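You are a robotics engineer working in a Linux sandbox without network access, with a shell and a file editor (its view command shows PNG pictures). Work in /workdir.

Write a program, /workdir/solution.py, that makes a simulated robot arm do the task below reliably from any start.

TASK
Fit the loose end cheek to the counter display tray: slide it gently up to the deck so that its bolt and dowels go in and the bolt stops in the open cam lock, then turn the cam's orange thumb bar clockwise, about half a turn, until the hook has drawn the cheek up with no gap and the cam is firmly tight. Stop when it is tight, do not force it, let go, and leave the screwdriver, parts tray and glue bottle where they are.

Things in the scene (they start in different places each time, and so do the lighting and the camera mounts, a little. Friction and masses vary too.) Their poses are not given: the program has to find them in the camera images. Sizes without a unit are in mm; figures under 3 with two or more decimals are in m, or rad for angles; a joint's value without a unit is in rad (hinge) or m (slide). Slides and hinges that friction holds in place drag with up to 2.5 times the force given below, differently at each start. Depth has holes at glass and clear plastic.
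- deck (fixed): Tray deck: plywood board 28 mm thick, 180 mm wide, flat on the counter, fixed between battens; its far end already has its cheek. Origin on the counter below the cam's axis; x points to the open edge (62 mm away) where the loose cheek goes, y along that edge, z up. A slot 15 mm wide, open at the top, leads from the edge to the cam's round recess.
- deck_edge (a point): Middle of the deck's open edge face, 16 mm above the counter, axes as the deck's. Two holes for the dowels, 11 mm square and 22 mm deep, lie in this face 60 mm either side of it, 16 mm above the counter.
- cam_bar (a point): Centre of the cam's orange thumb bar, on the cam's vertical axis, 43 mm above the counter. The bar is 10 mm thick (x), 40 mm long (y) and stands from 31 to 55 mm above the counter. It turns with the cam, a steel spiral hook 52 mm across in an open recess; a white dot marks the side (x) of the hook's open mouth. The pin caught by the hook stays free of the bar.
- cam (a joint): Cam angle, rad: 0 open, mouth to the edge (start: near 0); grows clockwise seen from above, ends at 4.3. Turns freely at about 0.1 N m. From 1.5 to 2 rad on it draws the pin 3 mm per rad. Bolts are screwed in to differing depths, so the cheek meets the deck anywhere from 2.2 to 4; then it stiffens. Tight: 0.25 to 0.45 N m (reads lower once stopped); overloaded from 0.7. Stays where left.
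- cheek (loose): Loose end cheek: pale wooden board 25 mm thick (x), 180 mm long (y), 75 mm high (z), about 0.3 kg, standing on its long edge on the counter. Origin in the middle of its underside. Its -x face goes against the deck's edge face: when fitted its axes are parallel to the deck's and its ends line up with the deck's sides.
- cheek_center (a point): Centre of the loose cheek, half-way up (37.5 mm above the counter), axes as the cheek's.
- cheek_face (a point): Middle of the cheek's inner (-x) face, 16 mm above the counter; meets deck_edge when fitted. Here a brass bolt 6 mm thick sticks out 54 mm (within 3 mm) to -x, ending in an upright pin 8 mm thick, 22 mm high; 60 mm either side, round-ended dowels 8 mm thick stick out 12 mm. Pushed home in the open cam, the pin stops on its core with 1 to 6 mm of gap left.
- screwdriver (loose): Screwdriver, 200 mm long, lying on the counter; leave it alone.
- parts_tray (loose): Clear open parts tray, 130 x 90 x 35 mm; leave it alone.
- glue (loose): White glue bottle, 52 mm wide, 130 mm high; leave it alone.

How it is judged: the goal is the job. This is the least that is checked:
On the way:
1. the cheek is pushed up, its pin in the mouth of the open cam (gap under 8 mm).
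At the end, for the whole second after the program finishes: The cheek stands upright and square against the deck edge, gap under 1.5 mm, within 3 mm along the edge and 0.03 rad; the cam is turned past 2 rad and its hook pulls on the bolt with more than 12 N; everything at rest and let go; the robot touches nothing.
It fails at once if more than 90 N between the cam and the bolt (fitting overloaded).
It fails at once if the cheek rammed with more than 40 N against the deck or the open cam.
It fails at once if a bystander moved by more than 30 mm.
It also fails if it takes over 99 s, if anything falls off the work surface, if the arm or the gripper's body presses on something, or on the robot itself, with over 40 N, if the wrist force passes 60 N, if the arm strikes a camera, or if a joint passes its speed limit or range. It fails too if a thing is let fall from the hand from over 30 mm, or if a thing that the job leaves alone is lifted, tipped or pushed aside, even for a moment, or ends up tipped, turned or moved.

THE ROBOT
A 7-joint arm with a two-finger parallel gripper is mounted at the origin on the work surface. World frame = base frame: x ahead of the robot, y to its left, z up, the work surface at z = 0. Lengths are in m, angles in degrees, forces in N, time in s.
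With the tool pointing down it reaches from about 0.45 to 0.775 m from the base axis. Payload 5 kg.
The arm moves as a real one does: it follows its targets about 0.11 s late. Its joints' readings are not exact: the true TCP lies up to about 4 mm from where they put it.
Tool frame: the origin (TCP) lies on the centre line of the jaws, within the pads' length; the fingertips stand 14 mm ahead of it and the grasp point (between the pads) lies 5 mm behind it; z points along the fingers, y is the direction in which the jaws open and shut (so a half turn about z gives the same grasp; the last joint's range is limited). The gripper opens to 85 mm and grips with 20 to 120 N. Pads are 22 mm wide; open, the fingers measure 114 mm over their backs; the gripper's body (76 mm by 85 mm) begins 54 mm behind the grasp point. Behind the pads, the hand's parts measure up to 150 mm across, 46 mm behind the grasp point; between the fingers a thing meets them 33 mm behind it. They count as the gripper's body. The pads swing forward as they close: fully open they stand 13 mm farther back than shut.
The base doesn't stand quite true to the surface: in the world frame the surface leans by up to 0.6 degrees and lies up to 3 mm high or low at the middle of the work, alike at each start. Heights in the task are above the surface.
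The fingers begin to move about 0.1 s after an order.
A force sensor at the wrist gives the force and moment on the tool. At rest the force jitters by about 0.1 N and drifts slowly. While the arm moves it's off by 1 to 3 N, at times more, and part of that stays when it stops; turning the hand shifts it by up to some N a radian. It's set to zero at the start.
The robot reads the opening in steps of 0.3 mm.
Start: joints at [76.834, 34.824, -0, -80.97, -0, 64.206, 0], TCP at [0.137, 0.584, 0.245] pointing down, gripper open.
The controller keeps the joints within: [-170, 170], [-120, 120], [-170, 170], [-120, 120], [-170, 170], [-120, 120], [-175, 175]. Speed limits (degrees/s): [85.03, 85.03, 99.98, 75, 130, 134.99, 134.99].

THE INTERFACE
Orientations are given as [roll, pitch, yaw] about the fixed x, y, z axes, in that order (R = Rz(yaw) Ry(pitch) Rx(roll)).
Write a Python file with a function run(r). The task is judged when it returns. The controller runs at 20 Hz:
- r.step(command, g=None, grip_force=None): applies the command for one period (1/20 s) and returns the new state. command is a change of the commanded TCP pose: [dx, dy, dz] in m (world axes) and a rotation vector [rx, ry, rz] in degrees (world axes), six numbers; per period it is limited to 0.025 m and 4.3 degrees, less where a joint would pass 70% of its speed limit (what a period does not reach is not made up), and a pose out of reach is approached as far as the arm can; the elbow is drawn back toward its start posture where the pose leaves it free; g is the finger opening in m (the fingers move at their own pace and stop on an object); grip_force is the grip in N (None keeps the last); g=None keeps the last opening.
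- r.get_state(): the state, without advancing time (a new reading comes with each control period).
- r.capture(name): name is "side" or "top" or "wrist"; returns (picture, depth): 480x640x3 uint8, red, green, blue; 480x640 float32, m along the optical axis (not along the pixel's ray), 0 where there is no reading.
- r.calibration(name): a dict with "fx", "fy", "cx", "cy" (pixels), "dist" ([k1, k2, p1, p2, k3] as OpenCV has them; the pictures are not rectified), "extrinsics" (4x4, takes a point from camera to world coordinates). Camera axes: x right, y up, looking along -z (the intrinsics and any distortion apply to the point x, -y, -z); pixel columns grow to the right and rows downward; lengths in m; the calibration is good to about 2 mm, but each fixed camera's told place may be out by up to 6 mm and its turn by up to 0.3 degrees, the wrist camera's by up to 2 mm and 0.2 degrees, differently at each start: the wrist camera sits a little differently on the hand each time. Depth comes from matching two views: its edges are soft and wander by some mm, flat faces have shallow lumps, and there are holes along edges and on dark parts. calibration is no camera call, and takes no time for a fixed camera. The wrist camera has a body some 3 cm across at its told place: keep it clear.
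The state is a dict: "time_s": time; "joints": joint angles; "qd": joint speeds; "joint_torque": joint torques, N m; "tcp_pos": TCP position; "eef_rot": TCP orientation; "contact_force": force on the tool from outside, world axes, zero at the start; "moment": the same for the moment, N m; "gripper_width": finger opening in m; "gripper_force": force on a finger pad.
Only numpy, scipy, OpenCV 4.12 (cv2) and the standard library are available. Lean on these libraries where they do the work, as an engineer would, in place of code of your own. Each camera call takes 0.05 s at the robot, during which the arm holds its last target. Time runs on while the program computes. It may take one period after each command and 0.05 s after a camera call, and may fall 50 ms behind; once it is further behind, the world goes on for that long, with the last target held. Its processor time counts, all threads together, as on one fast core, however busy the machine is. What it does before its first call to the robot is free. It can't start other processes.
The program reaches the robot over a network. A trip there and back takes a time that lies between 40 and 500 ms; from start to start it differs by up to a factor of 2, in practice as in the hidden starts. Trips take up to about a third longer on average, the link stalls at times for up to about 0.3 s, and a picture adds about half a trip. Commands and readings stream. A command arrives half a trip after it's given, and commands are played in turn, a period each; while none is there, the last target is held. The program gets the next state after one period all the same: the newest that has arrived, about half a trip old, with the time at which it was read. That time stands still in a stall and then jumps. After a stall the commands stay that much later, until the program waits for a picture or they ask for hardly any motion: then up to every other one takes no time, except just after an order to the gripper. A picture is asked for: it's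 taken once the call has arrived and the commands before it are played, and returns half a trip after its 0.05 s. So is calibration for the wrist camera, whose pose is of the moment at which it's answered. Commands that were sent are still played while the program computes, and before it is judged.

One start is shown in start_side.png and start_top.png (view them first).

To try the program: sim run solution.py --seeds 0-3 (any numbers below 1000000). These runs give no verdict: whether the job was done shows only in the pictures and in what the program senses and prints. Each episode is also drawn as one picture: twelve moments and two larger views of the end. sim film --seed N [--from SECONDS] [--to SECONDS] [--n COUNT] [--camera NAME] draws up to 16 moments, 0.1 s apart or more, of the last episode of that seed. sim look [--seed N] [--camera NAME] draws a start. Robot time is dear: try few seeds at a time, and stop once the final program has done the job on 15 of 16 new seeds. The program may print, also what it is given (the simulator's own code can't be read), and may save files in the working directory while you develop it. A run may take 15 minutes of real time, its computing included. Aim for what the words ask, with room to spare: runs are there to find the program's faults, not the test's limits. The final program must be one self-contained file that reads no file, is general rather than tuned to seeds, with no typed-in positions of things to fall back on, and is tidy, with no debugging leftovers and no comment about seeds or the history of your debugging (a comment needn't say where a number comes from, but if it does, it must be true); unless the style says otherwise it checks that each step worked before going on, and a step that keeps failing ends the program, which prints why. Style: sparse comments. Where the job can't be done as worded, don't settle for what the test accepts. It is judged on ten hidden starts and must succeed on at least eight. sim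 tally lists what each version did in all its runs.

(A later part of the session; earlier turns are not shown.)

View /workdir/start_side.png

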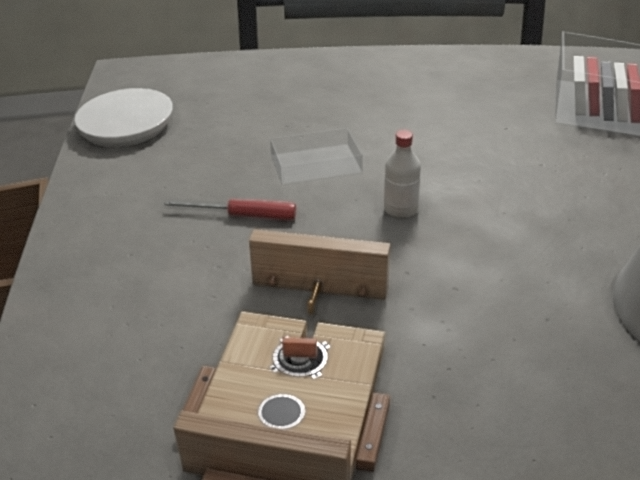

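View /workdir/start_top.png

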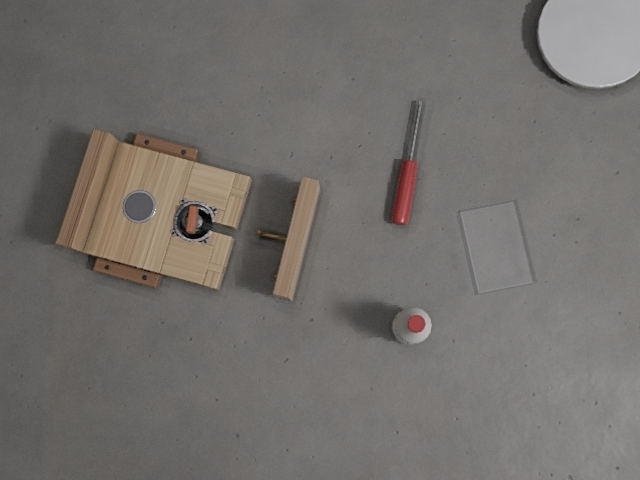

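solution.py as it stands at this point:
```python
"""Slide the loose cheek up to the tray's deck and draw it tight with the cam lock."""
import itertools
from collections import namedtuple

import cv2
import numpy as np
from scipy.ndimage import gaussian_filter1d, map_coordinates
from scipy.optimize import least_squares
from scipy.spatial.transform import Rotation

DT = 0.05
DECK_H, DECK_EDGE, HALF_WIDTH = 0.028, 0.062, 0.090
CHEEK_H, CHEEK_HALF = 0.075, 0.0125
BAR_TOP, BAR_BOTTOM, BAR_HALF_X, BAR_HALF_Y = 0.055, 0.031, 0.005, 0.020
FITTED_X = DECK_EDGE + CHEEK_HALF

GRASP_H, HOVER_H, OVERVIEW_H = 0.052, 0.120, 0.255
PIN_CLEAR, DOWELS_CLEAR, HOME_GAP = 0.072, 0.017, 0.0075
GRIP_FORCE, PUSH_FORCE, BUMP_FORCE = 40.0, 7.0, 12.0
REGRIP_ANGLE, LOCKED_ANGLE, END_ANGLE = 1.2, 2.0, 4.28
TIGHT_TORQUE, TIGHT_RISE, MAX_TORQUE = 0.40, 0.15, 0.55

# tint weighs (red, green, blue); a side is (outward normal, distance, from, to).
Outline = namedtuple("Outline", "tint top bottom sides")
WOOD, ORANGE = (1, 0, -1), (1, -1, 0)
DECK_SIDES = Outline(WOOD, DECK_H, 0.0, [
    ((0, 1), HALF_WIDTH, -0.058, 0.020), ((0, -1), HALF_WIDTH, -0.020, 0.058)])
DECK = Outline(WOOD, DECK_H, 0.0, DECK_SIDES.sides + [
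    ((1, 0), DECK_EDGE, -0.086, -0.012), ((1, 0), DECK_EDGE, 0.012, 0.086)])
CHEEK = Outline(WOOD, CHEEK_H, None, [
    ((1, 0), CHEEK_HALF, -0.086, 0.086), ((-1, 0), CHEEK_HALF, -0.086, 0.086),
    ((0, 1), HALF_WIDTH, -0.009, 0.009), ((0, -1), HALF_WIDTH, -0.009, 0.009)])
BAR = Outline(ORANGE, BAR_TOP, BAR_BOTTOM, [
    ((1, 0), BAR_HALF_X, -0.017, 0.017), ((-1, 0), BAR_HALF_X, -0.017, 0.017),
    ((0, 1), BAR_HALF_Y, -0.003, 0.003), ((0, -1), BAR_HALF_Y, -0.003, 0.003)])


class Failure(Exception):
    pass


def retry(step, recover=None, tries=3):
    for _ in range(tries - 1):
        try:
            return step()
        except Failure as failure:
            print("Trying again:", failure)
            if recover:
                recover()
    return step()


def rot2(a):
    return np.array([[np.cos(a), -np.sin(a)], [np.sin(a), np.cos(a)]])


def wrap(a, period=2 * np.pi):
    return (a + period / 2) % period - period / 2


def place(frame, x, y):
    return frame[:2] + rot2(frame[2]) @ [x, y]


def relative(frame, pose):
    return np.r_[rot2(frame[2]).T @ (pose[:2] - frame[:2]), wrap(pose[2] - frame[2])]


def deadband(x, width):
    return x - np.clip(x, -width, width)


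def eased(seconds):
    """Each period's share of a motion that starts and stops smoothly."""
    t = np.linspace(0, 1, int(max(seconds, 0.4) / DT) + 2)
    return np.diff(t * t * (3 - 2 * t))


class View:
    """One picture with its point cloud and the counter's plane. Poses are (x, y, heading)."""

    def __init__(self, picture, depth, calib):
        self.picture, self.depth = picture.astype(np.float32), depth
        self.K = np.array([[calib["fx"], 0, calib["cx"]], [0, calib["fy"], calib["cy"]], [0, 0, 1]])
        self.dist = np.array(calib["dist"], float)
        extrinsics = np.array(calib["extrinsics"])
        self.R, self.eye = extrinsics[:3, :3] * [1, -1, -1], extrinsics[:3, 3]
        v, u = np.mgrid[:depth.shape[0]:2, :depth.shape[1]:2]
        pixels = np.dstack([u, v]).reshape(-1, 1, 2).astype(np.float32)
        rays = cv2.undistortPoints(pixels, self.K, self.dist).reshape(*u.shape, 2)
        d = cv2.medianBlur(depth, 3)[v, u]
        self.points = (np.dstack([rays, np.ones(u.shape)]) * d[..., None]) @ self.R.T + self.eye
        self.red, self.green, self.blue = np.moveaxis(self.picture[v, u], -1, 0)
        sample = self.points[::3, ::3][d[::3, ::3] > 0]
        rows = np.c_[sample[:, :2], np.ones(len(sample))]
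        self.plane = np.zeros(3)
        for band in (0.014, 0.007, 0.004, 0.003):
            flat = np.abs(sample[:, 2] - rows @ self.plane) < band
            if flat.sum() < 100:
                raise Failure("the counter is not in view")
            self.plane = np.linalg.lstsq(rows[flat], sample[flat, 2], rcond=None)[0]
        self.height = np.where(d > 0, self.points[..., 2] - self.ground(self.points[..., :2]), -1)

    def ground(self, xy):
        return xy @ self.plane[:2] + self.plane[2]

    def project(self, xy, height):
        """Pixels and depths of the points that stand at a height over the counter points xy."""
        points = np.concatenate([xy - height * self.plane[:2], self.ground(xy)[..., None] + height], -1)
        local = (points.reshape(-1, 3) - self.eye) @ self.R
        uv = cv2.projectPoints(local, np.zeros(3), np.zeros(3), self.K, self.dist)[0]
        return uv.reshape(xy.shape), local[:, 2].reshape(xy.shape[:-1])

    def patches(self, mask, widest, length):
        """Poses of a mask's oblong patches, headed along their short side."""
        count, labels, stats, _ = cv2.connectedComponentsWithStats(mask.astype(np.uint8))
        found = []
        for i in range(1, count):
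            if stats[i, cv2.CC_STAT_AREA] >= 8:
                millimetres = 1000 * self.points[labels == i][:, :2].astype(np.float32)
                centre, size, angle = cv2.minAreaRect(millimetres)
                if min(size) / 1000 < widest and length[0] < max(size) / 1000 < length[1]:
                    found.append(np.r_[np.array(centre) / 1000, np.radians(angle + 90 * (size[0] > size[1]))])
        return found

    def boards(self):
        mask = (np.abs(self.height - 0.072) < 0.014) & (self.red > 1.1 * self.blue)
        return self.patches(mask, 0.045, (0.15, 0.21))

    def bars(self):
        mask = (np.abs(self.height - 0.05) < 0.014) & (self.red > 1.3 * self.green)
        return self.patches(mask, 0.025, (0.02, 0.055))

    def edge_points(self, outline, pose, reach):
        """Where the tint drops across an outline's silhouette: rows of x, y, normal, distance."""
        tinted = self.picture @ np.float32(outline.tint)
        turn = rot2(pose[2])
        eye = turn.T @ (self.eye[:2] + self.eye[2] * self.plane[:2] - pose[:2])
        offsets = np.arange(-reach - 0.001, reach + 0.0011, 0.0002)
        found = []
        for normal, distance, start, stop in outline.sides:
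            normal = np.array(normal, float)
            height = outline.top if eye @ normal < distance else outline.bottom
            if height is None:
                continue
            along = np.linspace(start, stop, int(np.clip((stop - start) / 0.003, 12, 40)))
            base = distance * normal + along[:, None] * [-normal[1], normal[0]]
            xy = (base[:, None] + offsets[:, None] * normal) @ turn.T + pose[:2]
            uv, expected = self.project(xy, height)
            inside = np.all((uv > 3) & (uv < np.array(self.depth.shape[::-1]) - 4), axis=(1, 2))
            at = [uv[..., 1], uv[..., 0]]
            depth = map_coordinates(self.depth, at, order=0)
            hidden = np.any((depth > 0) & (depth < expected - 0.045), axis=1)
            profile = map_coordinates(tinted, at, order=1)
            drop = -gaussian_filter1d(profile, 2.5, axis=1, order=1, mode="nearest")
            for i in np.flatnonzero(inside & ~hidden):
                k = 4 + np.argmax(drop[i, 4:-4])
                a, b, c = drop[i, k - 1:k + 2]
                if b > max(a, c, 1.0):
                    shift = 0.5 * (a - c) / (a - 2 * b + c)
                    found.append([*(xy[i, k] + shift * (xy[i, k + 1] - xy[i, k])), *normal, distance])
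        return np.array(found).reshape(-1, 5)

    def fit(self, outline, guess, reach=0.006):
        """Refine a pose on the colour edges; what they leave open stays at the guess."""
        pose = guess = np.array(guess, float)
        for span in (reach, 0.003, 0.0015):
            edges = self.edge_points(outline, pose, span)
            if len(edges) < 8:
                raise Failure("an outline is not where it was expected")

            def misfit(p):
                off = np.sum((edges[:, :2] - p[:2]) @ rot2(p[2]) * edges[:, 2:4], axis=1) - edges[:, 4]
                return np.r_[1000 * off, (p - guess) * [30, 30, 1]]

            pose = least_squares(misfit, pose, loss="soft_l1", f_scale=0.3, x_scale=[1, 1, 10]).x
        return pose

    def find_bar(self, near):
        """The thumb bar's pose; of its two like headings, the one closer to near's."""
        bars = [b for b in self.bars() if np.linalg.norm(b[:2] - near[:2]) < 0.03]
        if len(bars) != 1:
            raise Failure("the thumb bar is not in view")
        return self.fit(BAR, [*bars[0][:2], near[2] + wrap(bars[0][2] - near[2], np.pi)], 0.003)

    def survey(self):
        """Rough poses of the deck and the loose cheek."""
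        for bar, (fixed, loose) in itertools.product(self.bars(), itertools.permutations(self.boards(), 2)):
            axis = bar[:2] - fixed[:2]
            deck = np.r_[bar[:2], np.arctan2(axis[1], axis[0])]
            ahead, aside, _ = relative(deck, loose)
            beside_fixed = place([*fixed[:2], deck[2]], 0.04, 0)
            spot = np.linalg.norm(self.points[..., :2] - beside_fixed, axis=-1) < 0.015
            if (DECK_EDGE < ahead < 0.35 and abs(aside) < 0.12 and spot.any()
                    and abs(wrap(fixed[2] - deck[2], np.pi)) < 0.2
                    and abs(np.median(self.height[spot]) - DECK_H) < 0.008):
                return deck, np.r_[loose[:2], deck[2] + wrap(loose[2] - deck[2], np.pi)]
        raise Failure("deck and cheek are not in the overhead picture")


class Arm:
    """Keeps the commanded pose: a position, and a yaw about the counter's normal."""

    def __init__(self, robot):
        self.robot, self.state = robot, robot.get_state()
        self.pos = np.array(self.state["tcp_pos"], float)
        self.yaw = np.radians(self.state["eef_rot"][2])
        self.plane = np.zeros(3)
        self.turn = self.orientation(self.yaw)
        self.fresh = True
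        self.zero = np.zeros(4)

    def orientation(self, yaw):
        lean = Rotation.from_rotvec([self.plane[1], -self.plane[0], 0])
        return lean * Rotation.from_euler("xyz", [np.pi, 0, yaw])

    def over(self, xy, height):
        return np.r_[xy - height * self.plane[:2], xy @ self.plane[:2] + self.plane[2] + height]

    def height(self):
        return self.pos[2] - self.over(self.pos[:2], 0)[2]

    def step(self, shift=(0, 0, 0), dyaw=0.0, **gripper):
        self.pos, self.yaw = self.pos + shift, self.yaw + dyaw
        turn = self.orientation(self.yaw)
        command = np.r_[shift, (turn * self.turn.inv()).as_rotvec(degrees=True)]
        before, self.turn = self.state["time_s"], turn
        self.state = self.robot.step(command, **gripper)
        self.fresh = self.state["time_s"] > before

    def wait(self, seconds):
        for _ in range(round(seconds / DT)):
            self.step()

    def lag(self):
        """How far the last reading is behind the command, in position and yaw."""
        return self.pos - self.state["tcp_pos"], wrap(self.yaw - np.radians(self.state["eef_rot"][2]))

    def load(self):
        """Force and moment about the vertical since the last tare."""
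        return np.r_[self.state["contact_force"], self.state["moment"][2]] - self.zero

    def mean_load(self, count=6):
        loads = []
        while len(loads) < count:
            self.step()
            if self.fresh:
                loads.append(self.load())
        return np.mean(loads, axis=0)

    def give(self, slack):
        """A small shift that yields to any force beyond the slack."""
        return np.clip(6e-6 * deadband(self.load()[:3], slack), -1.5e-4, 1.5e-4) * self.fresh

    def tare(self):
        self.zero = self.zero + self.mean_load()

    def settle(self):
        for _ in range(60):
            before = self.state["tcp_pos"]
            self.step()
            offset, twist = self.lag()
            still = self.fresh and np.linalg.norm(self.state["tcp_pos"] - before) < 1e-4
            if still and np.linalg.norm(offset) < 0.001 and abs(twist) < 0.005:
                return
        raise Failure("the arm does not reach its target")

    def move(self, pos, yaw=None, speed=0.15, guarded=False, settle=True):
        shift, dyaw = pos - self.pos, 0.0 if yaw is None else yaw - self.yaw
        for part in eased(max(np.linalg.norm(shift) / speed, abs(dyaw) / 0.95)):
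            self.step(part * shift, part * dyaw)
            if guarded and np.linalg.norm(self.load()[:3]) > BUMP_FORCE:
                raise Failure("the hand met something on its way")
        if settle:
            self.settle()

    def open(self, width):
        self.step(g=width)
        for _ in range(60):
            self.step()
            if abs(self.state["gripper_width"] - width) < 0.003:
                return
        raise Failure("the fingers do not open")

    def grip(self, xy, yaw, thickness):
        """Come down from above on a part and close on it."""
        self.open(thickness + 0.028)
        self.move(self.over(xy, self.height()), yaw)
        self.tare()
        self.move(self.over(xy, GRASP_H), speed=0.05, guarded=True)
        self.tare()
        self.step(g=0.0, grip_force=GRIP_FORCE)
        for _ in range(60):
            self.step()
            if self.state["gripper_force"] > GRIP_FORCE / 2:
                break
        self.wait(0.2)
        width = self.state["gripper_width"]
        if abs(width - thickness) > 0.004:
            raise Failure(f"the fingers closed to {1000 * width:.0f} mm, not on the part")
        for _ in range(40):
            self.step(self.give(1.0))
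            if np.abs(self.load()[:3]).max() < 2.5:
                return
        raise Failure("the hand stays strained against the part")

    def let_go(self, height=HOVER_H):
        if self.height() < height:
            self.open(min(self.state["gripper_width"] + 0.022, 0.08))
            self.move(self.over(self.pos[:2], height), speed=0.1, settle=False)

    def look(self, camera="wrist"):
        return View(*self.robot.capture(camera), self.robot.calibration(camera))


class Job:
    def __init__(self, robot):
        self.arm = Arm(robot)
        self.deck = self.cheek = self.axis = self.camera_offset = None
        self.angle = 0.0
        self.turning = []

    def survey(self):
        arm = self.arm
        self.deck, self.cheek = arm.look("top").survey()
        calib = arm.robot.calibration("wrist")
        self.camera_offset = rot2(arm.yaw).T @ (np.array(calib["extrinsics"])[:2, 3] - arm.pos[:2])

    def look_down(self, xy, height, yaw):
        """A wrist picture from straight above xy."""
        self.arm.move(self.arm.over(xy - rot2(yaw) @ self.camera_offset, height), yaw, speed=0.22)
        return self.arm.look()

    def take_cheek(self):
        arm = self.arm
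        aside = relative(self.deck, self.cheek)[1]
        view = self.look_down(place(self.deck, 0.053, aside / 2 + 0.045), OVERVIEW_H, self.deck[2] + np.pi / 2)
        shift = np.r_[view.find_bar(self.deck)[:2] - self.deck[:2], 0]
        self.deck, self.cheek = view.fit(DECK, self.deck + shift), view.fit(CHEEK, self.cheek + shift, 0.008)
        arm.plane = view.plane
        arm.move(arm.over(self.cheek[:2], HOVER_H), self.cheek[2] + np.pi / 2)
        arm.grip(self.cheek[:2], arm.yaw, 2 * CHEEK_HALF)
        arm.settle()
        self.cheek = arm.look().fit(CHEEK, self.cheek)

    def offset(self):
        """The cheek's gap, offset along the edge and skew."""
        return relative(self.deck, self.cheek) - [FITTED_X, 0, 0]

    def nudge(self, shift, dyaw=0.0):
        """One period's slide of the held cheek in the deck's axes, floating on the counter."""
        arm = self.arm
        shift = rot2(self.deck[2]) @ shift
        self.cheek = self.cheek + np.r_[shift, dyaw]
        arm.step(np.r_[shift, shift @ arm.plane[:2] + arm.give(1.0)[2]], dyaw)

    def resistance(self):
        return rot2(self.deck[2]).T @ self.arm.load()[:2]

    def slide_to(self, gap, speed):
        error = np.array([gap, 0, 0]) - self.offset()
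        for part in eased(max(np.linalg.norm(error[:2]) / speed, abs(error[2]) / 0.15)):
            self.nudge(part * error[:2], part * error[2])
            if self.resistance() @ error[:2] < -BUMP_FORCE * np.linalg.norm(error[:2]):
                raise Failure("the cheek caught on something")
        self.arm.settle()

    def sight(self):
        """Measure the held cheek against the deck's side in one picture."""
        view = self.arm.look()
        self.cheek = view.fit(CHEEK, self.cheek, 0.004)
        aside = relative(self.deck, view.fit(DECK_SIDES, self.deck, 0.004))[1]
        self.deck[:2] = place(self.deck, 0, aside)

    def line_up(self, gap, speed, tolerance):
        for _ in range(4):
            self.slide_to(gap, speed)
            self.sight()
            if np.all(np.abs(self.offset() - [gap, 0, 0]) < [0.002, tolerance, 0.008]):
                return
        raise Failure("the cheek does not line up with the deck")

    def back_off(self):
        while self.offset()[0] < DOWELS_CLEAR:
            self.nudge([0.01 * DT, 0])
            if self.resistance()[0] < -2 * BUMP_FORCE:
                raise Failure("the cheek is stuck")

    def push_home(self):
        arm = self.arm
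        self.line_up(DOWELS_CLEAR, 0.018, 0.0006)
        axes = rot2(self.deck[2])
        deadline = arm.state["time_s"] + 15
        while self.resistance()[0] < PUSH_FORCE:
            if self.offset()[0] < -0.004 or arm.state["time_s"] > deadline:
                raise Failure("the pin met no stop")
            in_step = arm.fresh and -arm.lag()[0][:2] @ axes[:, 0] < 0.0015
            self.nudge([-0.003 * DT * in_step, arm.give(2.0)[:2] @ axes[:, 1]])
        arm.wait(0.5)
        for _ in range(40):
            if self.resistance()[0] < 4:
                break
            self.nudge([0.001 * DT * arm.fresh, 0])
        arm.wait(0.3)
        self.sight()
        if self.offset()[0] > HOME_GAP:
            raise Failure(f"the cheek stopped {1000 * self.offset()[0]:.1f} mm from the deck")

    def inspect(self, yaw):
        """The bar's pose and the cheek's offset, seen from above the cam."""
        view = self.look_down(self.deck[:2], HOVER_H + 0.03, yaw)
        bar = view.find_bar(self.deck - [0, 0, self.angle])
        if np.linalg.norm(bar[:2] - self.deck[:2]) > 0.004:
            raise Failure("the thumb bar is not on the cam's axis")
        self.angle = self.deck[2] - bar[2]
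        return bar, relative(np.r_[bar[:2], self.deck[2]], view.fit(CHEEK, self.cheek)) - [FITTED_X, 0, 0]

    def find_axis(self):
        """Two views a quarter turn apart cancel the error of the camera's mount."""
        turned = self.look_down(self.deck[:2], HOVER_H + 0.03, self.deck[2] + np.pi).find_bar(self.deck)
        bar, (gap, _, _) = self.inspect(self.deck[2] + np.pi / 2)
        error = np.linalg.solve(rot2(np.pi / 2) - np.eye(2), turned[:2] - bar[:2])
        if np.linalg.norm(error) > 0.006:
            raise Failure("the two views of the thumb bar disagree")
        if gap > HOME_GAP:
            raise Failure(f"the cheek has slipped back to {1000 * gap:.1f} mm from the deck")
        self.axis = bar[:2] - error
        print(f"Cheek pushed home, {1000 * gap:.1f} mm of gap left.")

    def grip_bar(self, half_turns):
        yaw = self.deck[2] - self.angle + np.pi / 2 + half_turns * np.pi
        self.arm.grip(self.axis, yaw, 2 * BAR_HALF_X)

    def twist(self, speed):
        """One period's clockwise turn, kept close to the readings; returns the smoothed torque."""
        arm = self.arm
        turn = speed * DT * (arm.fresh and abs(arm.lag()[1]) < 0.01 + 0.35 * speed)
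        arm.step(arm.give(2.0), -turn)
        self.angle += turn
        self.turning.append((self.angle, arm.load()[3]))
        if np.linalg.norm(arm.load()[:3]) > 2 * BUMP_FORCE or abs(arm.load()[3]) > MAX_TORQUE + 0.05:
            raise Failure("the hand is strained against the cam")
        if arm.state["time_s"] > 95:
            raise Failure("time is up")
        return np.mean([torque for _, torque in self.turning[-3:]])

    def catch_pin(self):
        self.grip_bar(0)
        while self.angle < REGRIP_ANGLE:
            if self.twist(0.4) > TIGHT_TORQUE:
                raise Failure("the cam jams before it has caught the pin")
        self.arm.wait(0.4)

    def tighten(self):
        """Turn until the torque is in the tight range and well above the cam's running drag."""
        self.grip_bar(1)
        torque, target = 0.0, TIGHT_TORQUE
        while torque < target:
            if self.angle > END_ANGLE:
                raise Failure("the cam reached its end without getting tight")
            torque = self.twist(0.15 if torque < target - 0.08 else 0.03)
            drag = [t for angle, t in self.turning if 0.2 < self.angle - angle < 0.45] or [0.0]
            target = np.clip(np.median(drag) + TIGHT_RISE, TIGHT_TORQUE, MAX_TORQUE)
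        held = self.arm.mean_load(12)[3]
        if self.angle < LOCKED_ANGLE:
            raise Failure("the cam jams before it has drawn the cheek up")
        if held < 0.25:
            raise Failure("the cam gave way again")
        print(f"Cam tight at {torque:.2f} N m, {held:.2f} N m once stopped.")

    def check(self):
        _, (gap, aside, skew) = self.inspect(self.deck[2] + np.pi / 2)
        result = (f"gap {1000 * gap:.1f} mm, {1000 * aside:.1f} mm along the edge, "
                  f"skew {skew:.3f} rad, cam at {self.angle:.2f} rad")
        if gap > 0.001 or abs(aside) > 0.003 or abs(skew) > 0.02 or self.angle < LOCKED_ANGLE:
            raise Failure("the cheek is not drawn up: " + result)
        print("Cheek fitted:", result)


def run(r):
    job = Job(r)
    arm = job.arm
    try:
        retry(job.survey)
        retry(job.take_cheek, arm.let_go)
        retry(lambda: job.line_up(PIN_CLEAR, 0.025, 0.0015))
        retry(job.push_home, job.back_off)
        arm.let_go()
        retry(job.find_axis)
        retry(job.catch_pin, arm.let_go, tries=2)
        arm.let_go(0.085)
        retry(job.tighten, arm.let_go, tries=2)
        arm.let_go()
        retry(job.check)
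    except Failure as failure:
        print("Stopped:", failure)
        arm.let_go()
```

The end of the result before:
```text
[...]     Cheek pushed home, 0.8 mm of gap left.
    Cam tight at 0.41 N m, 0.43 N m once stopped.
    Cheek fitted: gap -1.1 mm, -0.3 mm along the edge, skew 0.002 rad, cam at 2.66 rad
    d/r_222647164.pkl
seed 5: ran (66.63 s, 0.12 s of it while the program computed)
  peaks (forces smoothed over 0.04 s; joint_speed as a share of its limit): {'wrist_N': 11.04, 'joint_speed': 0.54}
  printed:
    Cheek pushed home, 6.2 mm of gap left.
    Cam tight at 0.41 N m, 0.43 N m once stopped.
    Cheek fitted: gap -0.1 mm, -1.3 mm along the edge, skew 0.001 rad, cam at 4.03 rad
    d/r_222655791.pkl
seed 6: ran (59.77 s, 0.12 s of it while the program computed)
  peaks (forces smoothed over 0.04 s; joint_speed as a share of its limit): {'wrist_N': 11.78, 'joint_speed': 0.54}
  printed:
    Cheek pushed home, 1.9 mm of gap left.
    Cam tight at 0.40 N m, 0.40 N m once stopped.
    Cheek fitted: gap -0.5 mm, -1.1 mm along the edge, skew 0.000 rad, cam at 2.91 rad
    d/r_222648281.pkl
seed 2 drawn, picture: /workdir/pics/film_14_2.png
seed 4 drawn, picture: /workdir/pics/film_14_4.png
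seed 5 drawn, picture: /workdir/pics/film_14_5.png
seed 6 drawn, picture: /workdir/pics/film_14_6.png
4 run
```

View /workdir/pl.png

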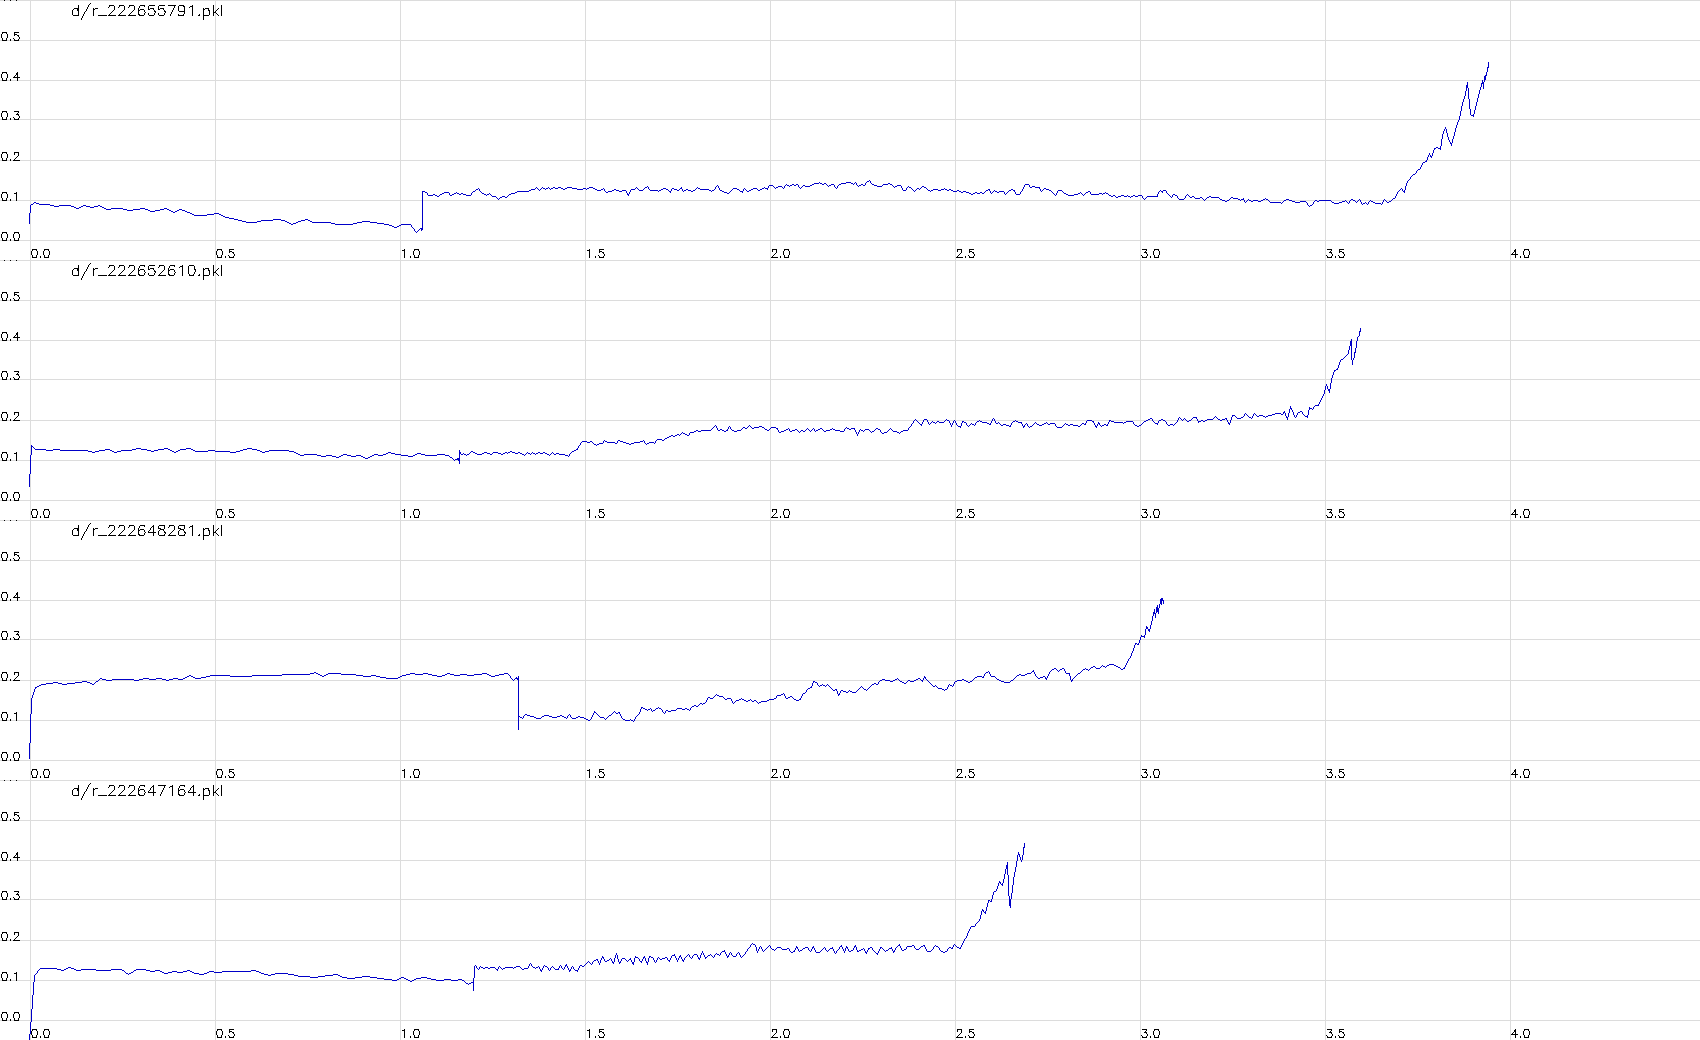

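```bash
cd /workdir; cat > bq.py <<'E'
import pickle,sys,numpy as np,cv2
W,H=850,330;out=[]
for f in sys.argv[1:]:
    log,pics=pickle.load(open(f,'rb'))
    S=[l[2] for l in log]
    free=np.array([s['gripper_force']<1 for s in S]);t=np.array([s['time_s'] for s in S])
    Y=np.degrees(np.unwrap(np.radians([s['eef_rot'][2] for s in S])));M=np.array([s['moment'][2] for s in S])
    im=np.full((H,W,3),255,np.uint8)
    for g in np.arange(-.15,.151,.05): y=int(H/2-g*1000);cv2.line(im,(0,y),(W,y),(220,)*3);cv2.putText(im,'%.2f'%g,(0,y),0,.4,(0,0,0))
    for g in range(-90,150,30): x=int(370+g*3.3);cv2.line(im,(x,0),(x,H),(220,)*3);cv2.putText(im,'%d'%g,(x,H-3),0,.4,(0,0,0))
    col=cv2.applyColorMap((t/t[-1]*255).astype(np.uint8)[:,None],cv2.COLORMAP_TURBO)[:,0]
    for i in np.flatnonzero(free): cv2.circle(im,(int(370+Y[i]*3.3),int(H/2-M[i]*1000)),2,col[i].tolist(),-1)
    cv2.putText(im,f,(70,15),0,.5,(0,0,0));out.append(im)
cv2.imwrite('pl.png',np.vstack([np.hstack(out[i:i+2]) for i in range(0,len(out),2)]))
E
python3 bq.py $(ls -t d/r_* | head -4) d/r_222388244.pkl d/r_222481988.pkl
```

View /workdir/pl.png

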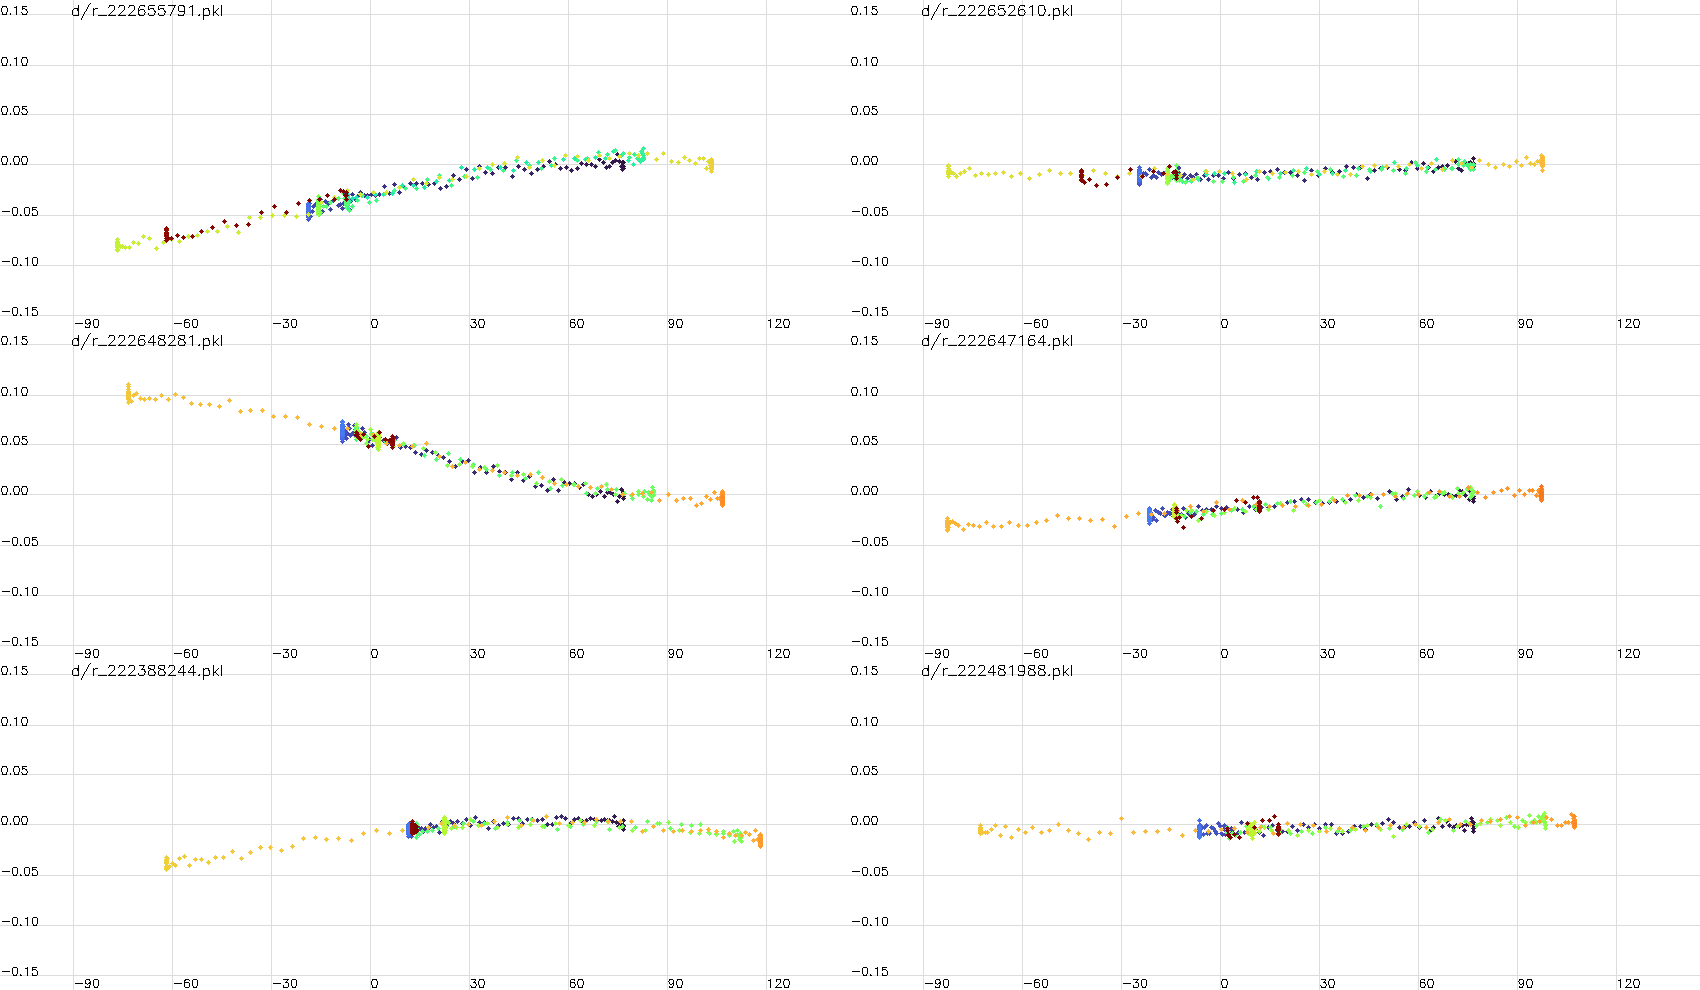

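```bash
cd /workdir; python3 - <<'E'
import pickle,glob,numpy as np,os
np.set_printoptions(precision=3,suppress=True,linewidth=200)
for f in sorted(glob.glob('d/r_2226*')):
    log,_=pickle.load(open(f,'rb'));S=[l[2] for l in log]
    g=np.array([s['gripper_force'] for s in S]);z=np.array([s['tcp_pos'][2] for s in S])
    Y=np.radians([s['eef_rot'][2] for s in S]);L=np.array([np.r_[s['contact_force'],s['moment'][2]] for s in S])
    B=np.c_[np.ones(len(Y)),np.cos(Y),np.sin(Y)]
    on=np.flatnonzero(np.diff((g>1)*1)==1);off=np.flatnonzero(np.diff((g>1)*1)==-1)
    for a,b in list(zip(on,off))[1:]:
        k=(g<1)&(z>.08)&(np.arange(len(g))<a)
        c=np.linalg.lstsq(B[k],L[k],rcond=None)[0]
        R=L-B@c
        print(f,'raw',L[b+2:b+7].mean(0)-L[a-14:a-8].mean(0),'corrected',R[b+2:b+7].mean(0)-R[a-14:a-8].mean(0))
s=open('solution.py').read()
def rep(a,b):
    global s
    assert s.count(a)==1,a
    s=s.replace(a,b)
rep('''        self.zero = np.zeros(4)
''','''        self.idle, self.bias = [], np.zeros((3, 4))
''')
rep('''        self.fresh = self.state["time_s"] > before
''','''        self.fresh = self.state["time_s"] > before
        if self.fresh and self.height() > REGRIP_H - 0.002:
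            self.idle.append(self.reading())
''')
rep('''    def load(self):
        """Force and moment about the vertical since the last tare."""
        return np.r_[self.state["contact_force"], self.state["moment"][2]] - self.zero
''','''    def reading(self):
        yaw = np.radians(self.state["eef_rot"][2])
        return np.r_[1, np.cos(yaw), np.sin(yaw)], np.r_[self.state["contact_force"], self.state["moment"][2]]

    def load(self):
        """Force, and moment about the vertical, less the sensor's bias."""
        terms, raw = self.reading()
        return raw - terms @ self.bias
''')
rep('''        self.zero = self.zero + self.mean_load()
''','''        """The sensor's zero swings with the hand's yaw: fit that on the empty hand's readings."""
        terms, raw = map(np.array, zip(*self.idle))
        self.bias = np.linalg.lstsq(terms, raw, rcond=None)[0]
        self.bias[0] += self.mean_load()
''')
rep('GRASP_H, HOVER_H, OVERVIEW_H = 0.052, 0.120, 0.255','GRASP_H, REGRIP_H, HOVER_H, INSPECT_H, OVERVIEW_H = 0.052, 0.085, 0.120, 0.150, 0.255')
s=s.replace('HOVER_H + 0.03','INSPECT_H')
rep('arm.let_go(0.085)','arm.let_go(REGRIP_H)')
rep('1.2, 2.0, 4.28','1.2, 2.0, 4.3')
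rep('0.40, 0.15, 0.55','0.39, 0.15, 0.50')
rep('MAX_TORQUE + 0.05','MAX_TORQUE + 0.1')
rep('if self.angle > END_ANGLE:','if self.angle > END_ANGLE + 0.05:')
rep('or self.angle < LOCKED_ANGLE:\n            raise Failure("the cheek is not','or not LOCKED_ANGLE < self.angle < END_ANGLE:\n            raise Failure("the cheek is not')
rep('if self.height() < height:','if self.height() < height - 0.002:')
open('solution.py','w').write(s)
E
cat solution.py tail.py > dev.py; sim run dev.py --seeds 5,7,8,9 | cut -c1-170; python3 pl.py $(ls -t d/r_* | head -1) 4 70
```

View /workdir/pl.png

View /workdir/m.png

```text
d/r_222647164.pkl raw [ 1.563 -0.001 -0.059 -0.012] corrected [ 0.565 -0.215 -0.313 -0.003]
d/r_222647164.pkl raw [-0.377  1.73  -0.177 -0.011] corrected [-0.166  0.172 -0.294  0.001]
d/r_222648281.pkl raw [-1.279 -1.297 -0.044  0.049] corrected [-0.409  0.285 -0.901  0.004]
d/r_222648281.pkl raw [ 1.721 -1.629  0.063  0.056] corrected [ 0.093 -0.055  0.119  0.002]
d/r_222652610.pkl raw [-0.331  0.62   0.056  0.005] corrected [-0.144  0.037 -0.346 -0.001]
d/r_222652610.pkl raw [-1.156 -0.214  0.196 -0.01 ] corrected [-0.064  0.21   0.01   0.004]
d/r_222655791.pkl raw [-0.347 -1.115  0.064 -0.036] corrected [ 0.218 -0.375  0.738 -0.004]
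d/r_222655791.pkl raw [ 1.494 -1.1   -0.013 -0.067] corrected [-0.238  0.247 -0.116  0.008]
seed 5: ran (65.68 s, 0.07 s of it while the program computed)
  peaks (forces smoothed over 0.04 s; joint_speed as a share of its limit): {'wrist_N': 11.01, 'joint_speed': 0.54}
  printed:
    Cheek pushed home, 6.2 mm of gap left.
    Cam tight at 0.40 N m, 0.34 N m once stopped.
    Cheek fitted: gap -0.1 mm, -1.3 mm along the edge, skew 0.001 rad, cam at 4.00 rad
    d/r_222740203.pkl
seed 7: ran (60.13 s, 0.12 s of it while the program computed)
  peaks (forces smoothed over 0.04 s; joint_speed as a share of its limit): {'wrist_N': 12.91, 'joint_speed': 0.55}
  printed:
    Cheek pushed home, 1.5 mm of gap left.
    Cam tight at 0.40 N m, 0.38 N m once stopped.
    Cheek fitted: gap -0.6 mm, -0.9 mm along the edge, skew 0.001 rad, cam at 2.76 rad
    d/r_222736862.pkl
seed 8: ran (66.62 s, 0.12 s of it while the program computed)
  peaks (forces smoothed over 0.04 s; joint_speed as a share of its limit): {'wrist_N': 11.66, 'joint_speed': 0.53}
  printed:
    Cheek pushed home, 4.6 mm of gap left.
    Cam tight at 0.39 N m, 0.41 N m once stopped.
    Cheek fitted: gap -1.0 mm, -0.6 mm along the edge, skew 0.003 rad, cam at 3.88 rad
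    d/r_222741824.pkl
seed 9: ran (65.67 s, 0.07 s of it while the program computed)
  peaks (forces smoothed over 0.04 s; joint_speed as a share of its limit): {'wrist_N': 10.89, 'joint_speed': 0.53}
  printed:
    Cheek pushed home, 5.5 mm of gap left.
    Cam tight at 0.41 N m, 0.43 N m once stopped.
    Cheek fitted: gap -0.3 mm, -1.1 mm along the edge, skew 0.001 rad, cam at 3.99 rad
    d/r_222743823.pkl
seed 5 drawn, picture: /workdir/pics/film_18_5.png
seed 7 drawn, picture: /workdir/pics/film_18_7.png
seed 8 drawn, picture: /workdir/pics/film_18_8.png
seed 9 drawn, picture: /workdir/pics/film_18_9.png
4 run
```

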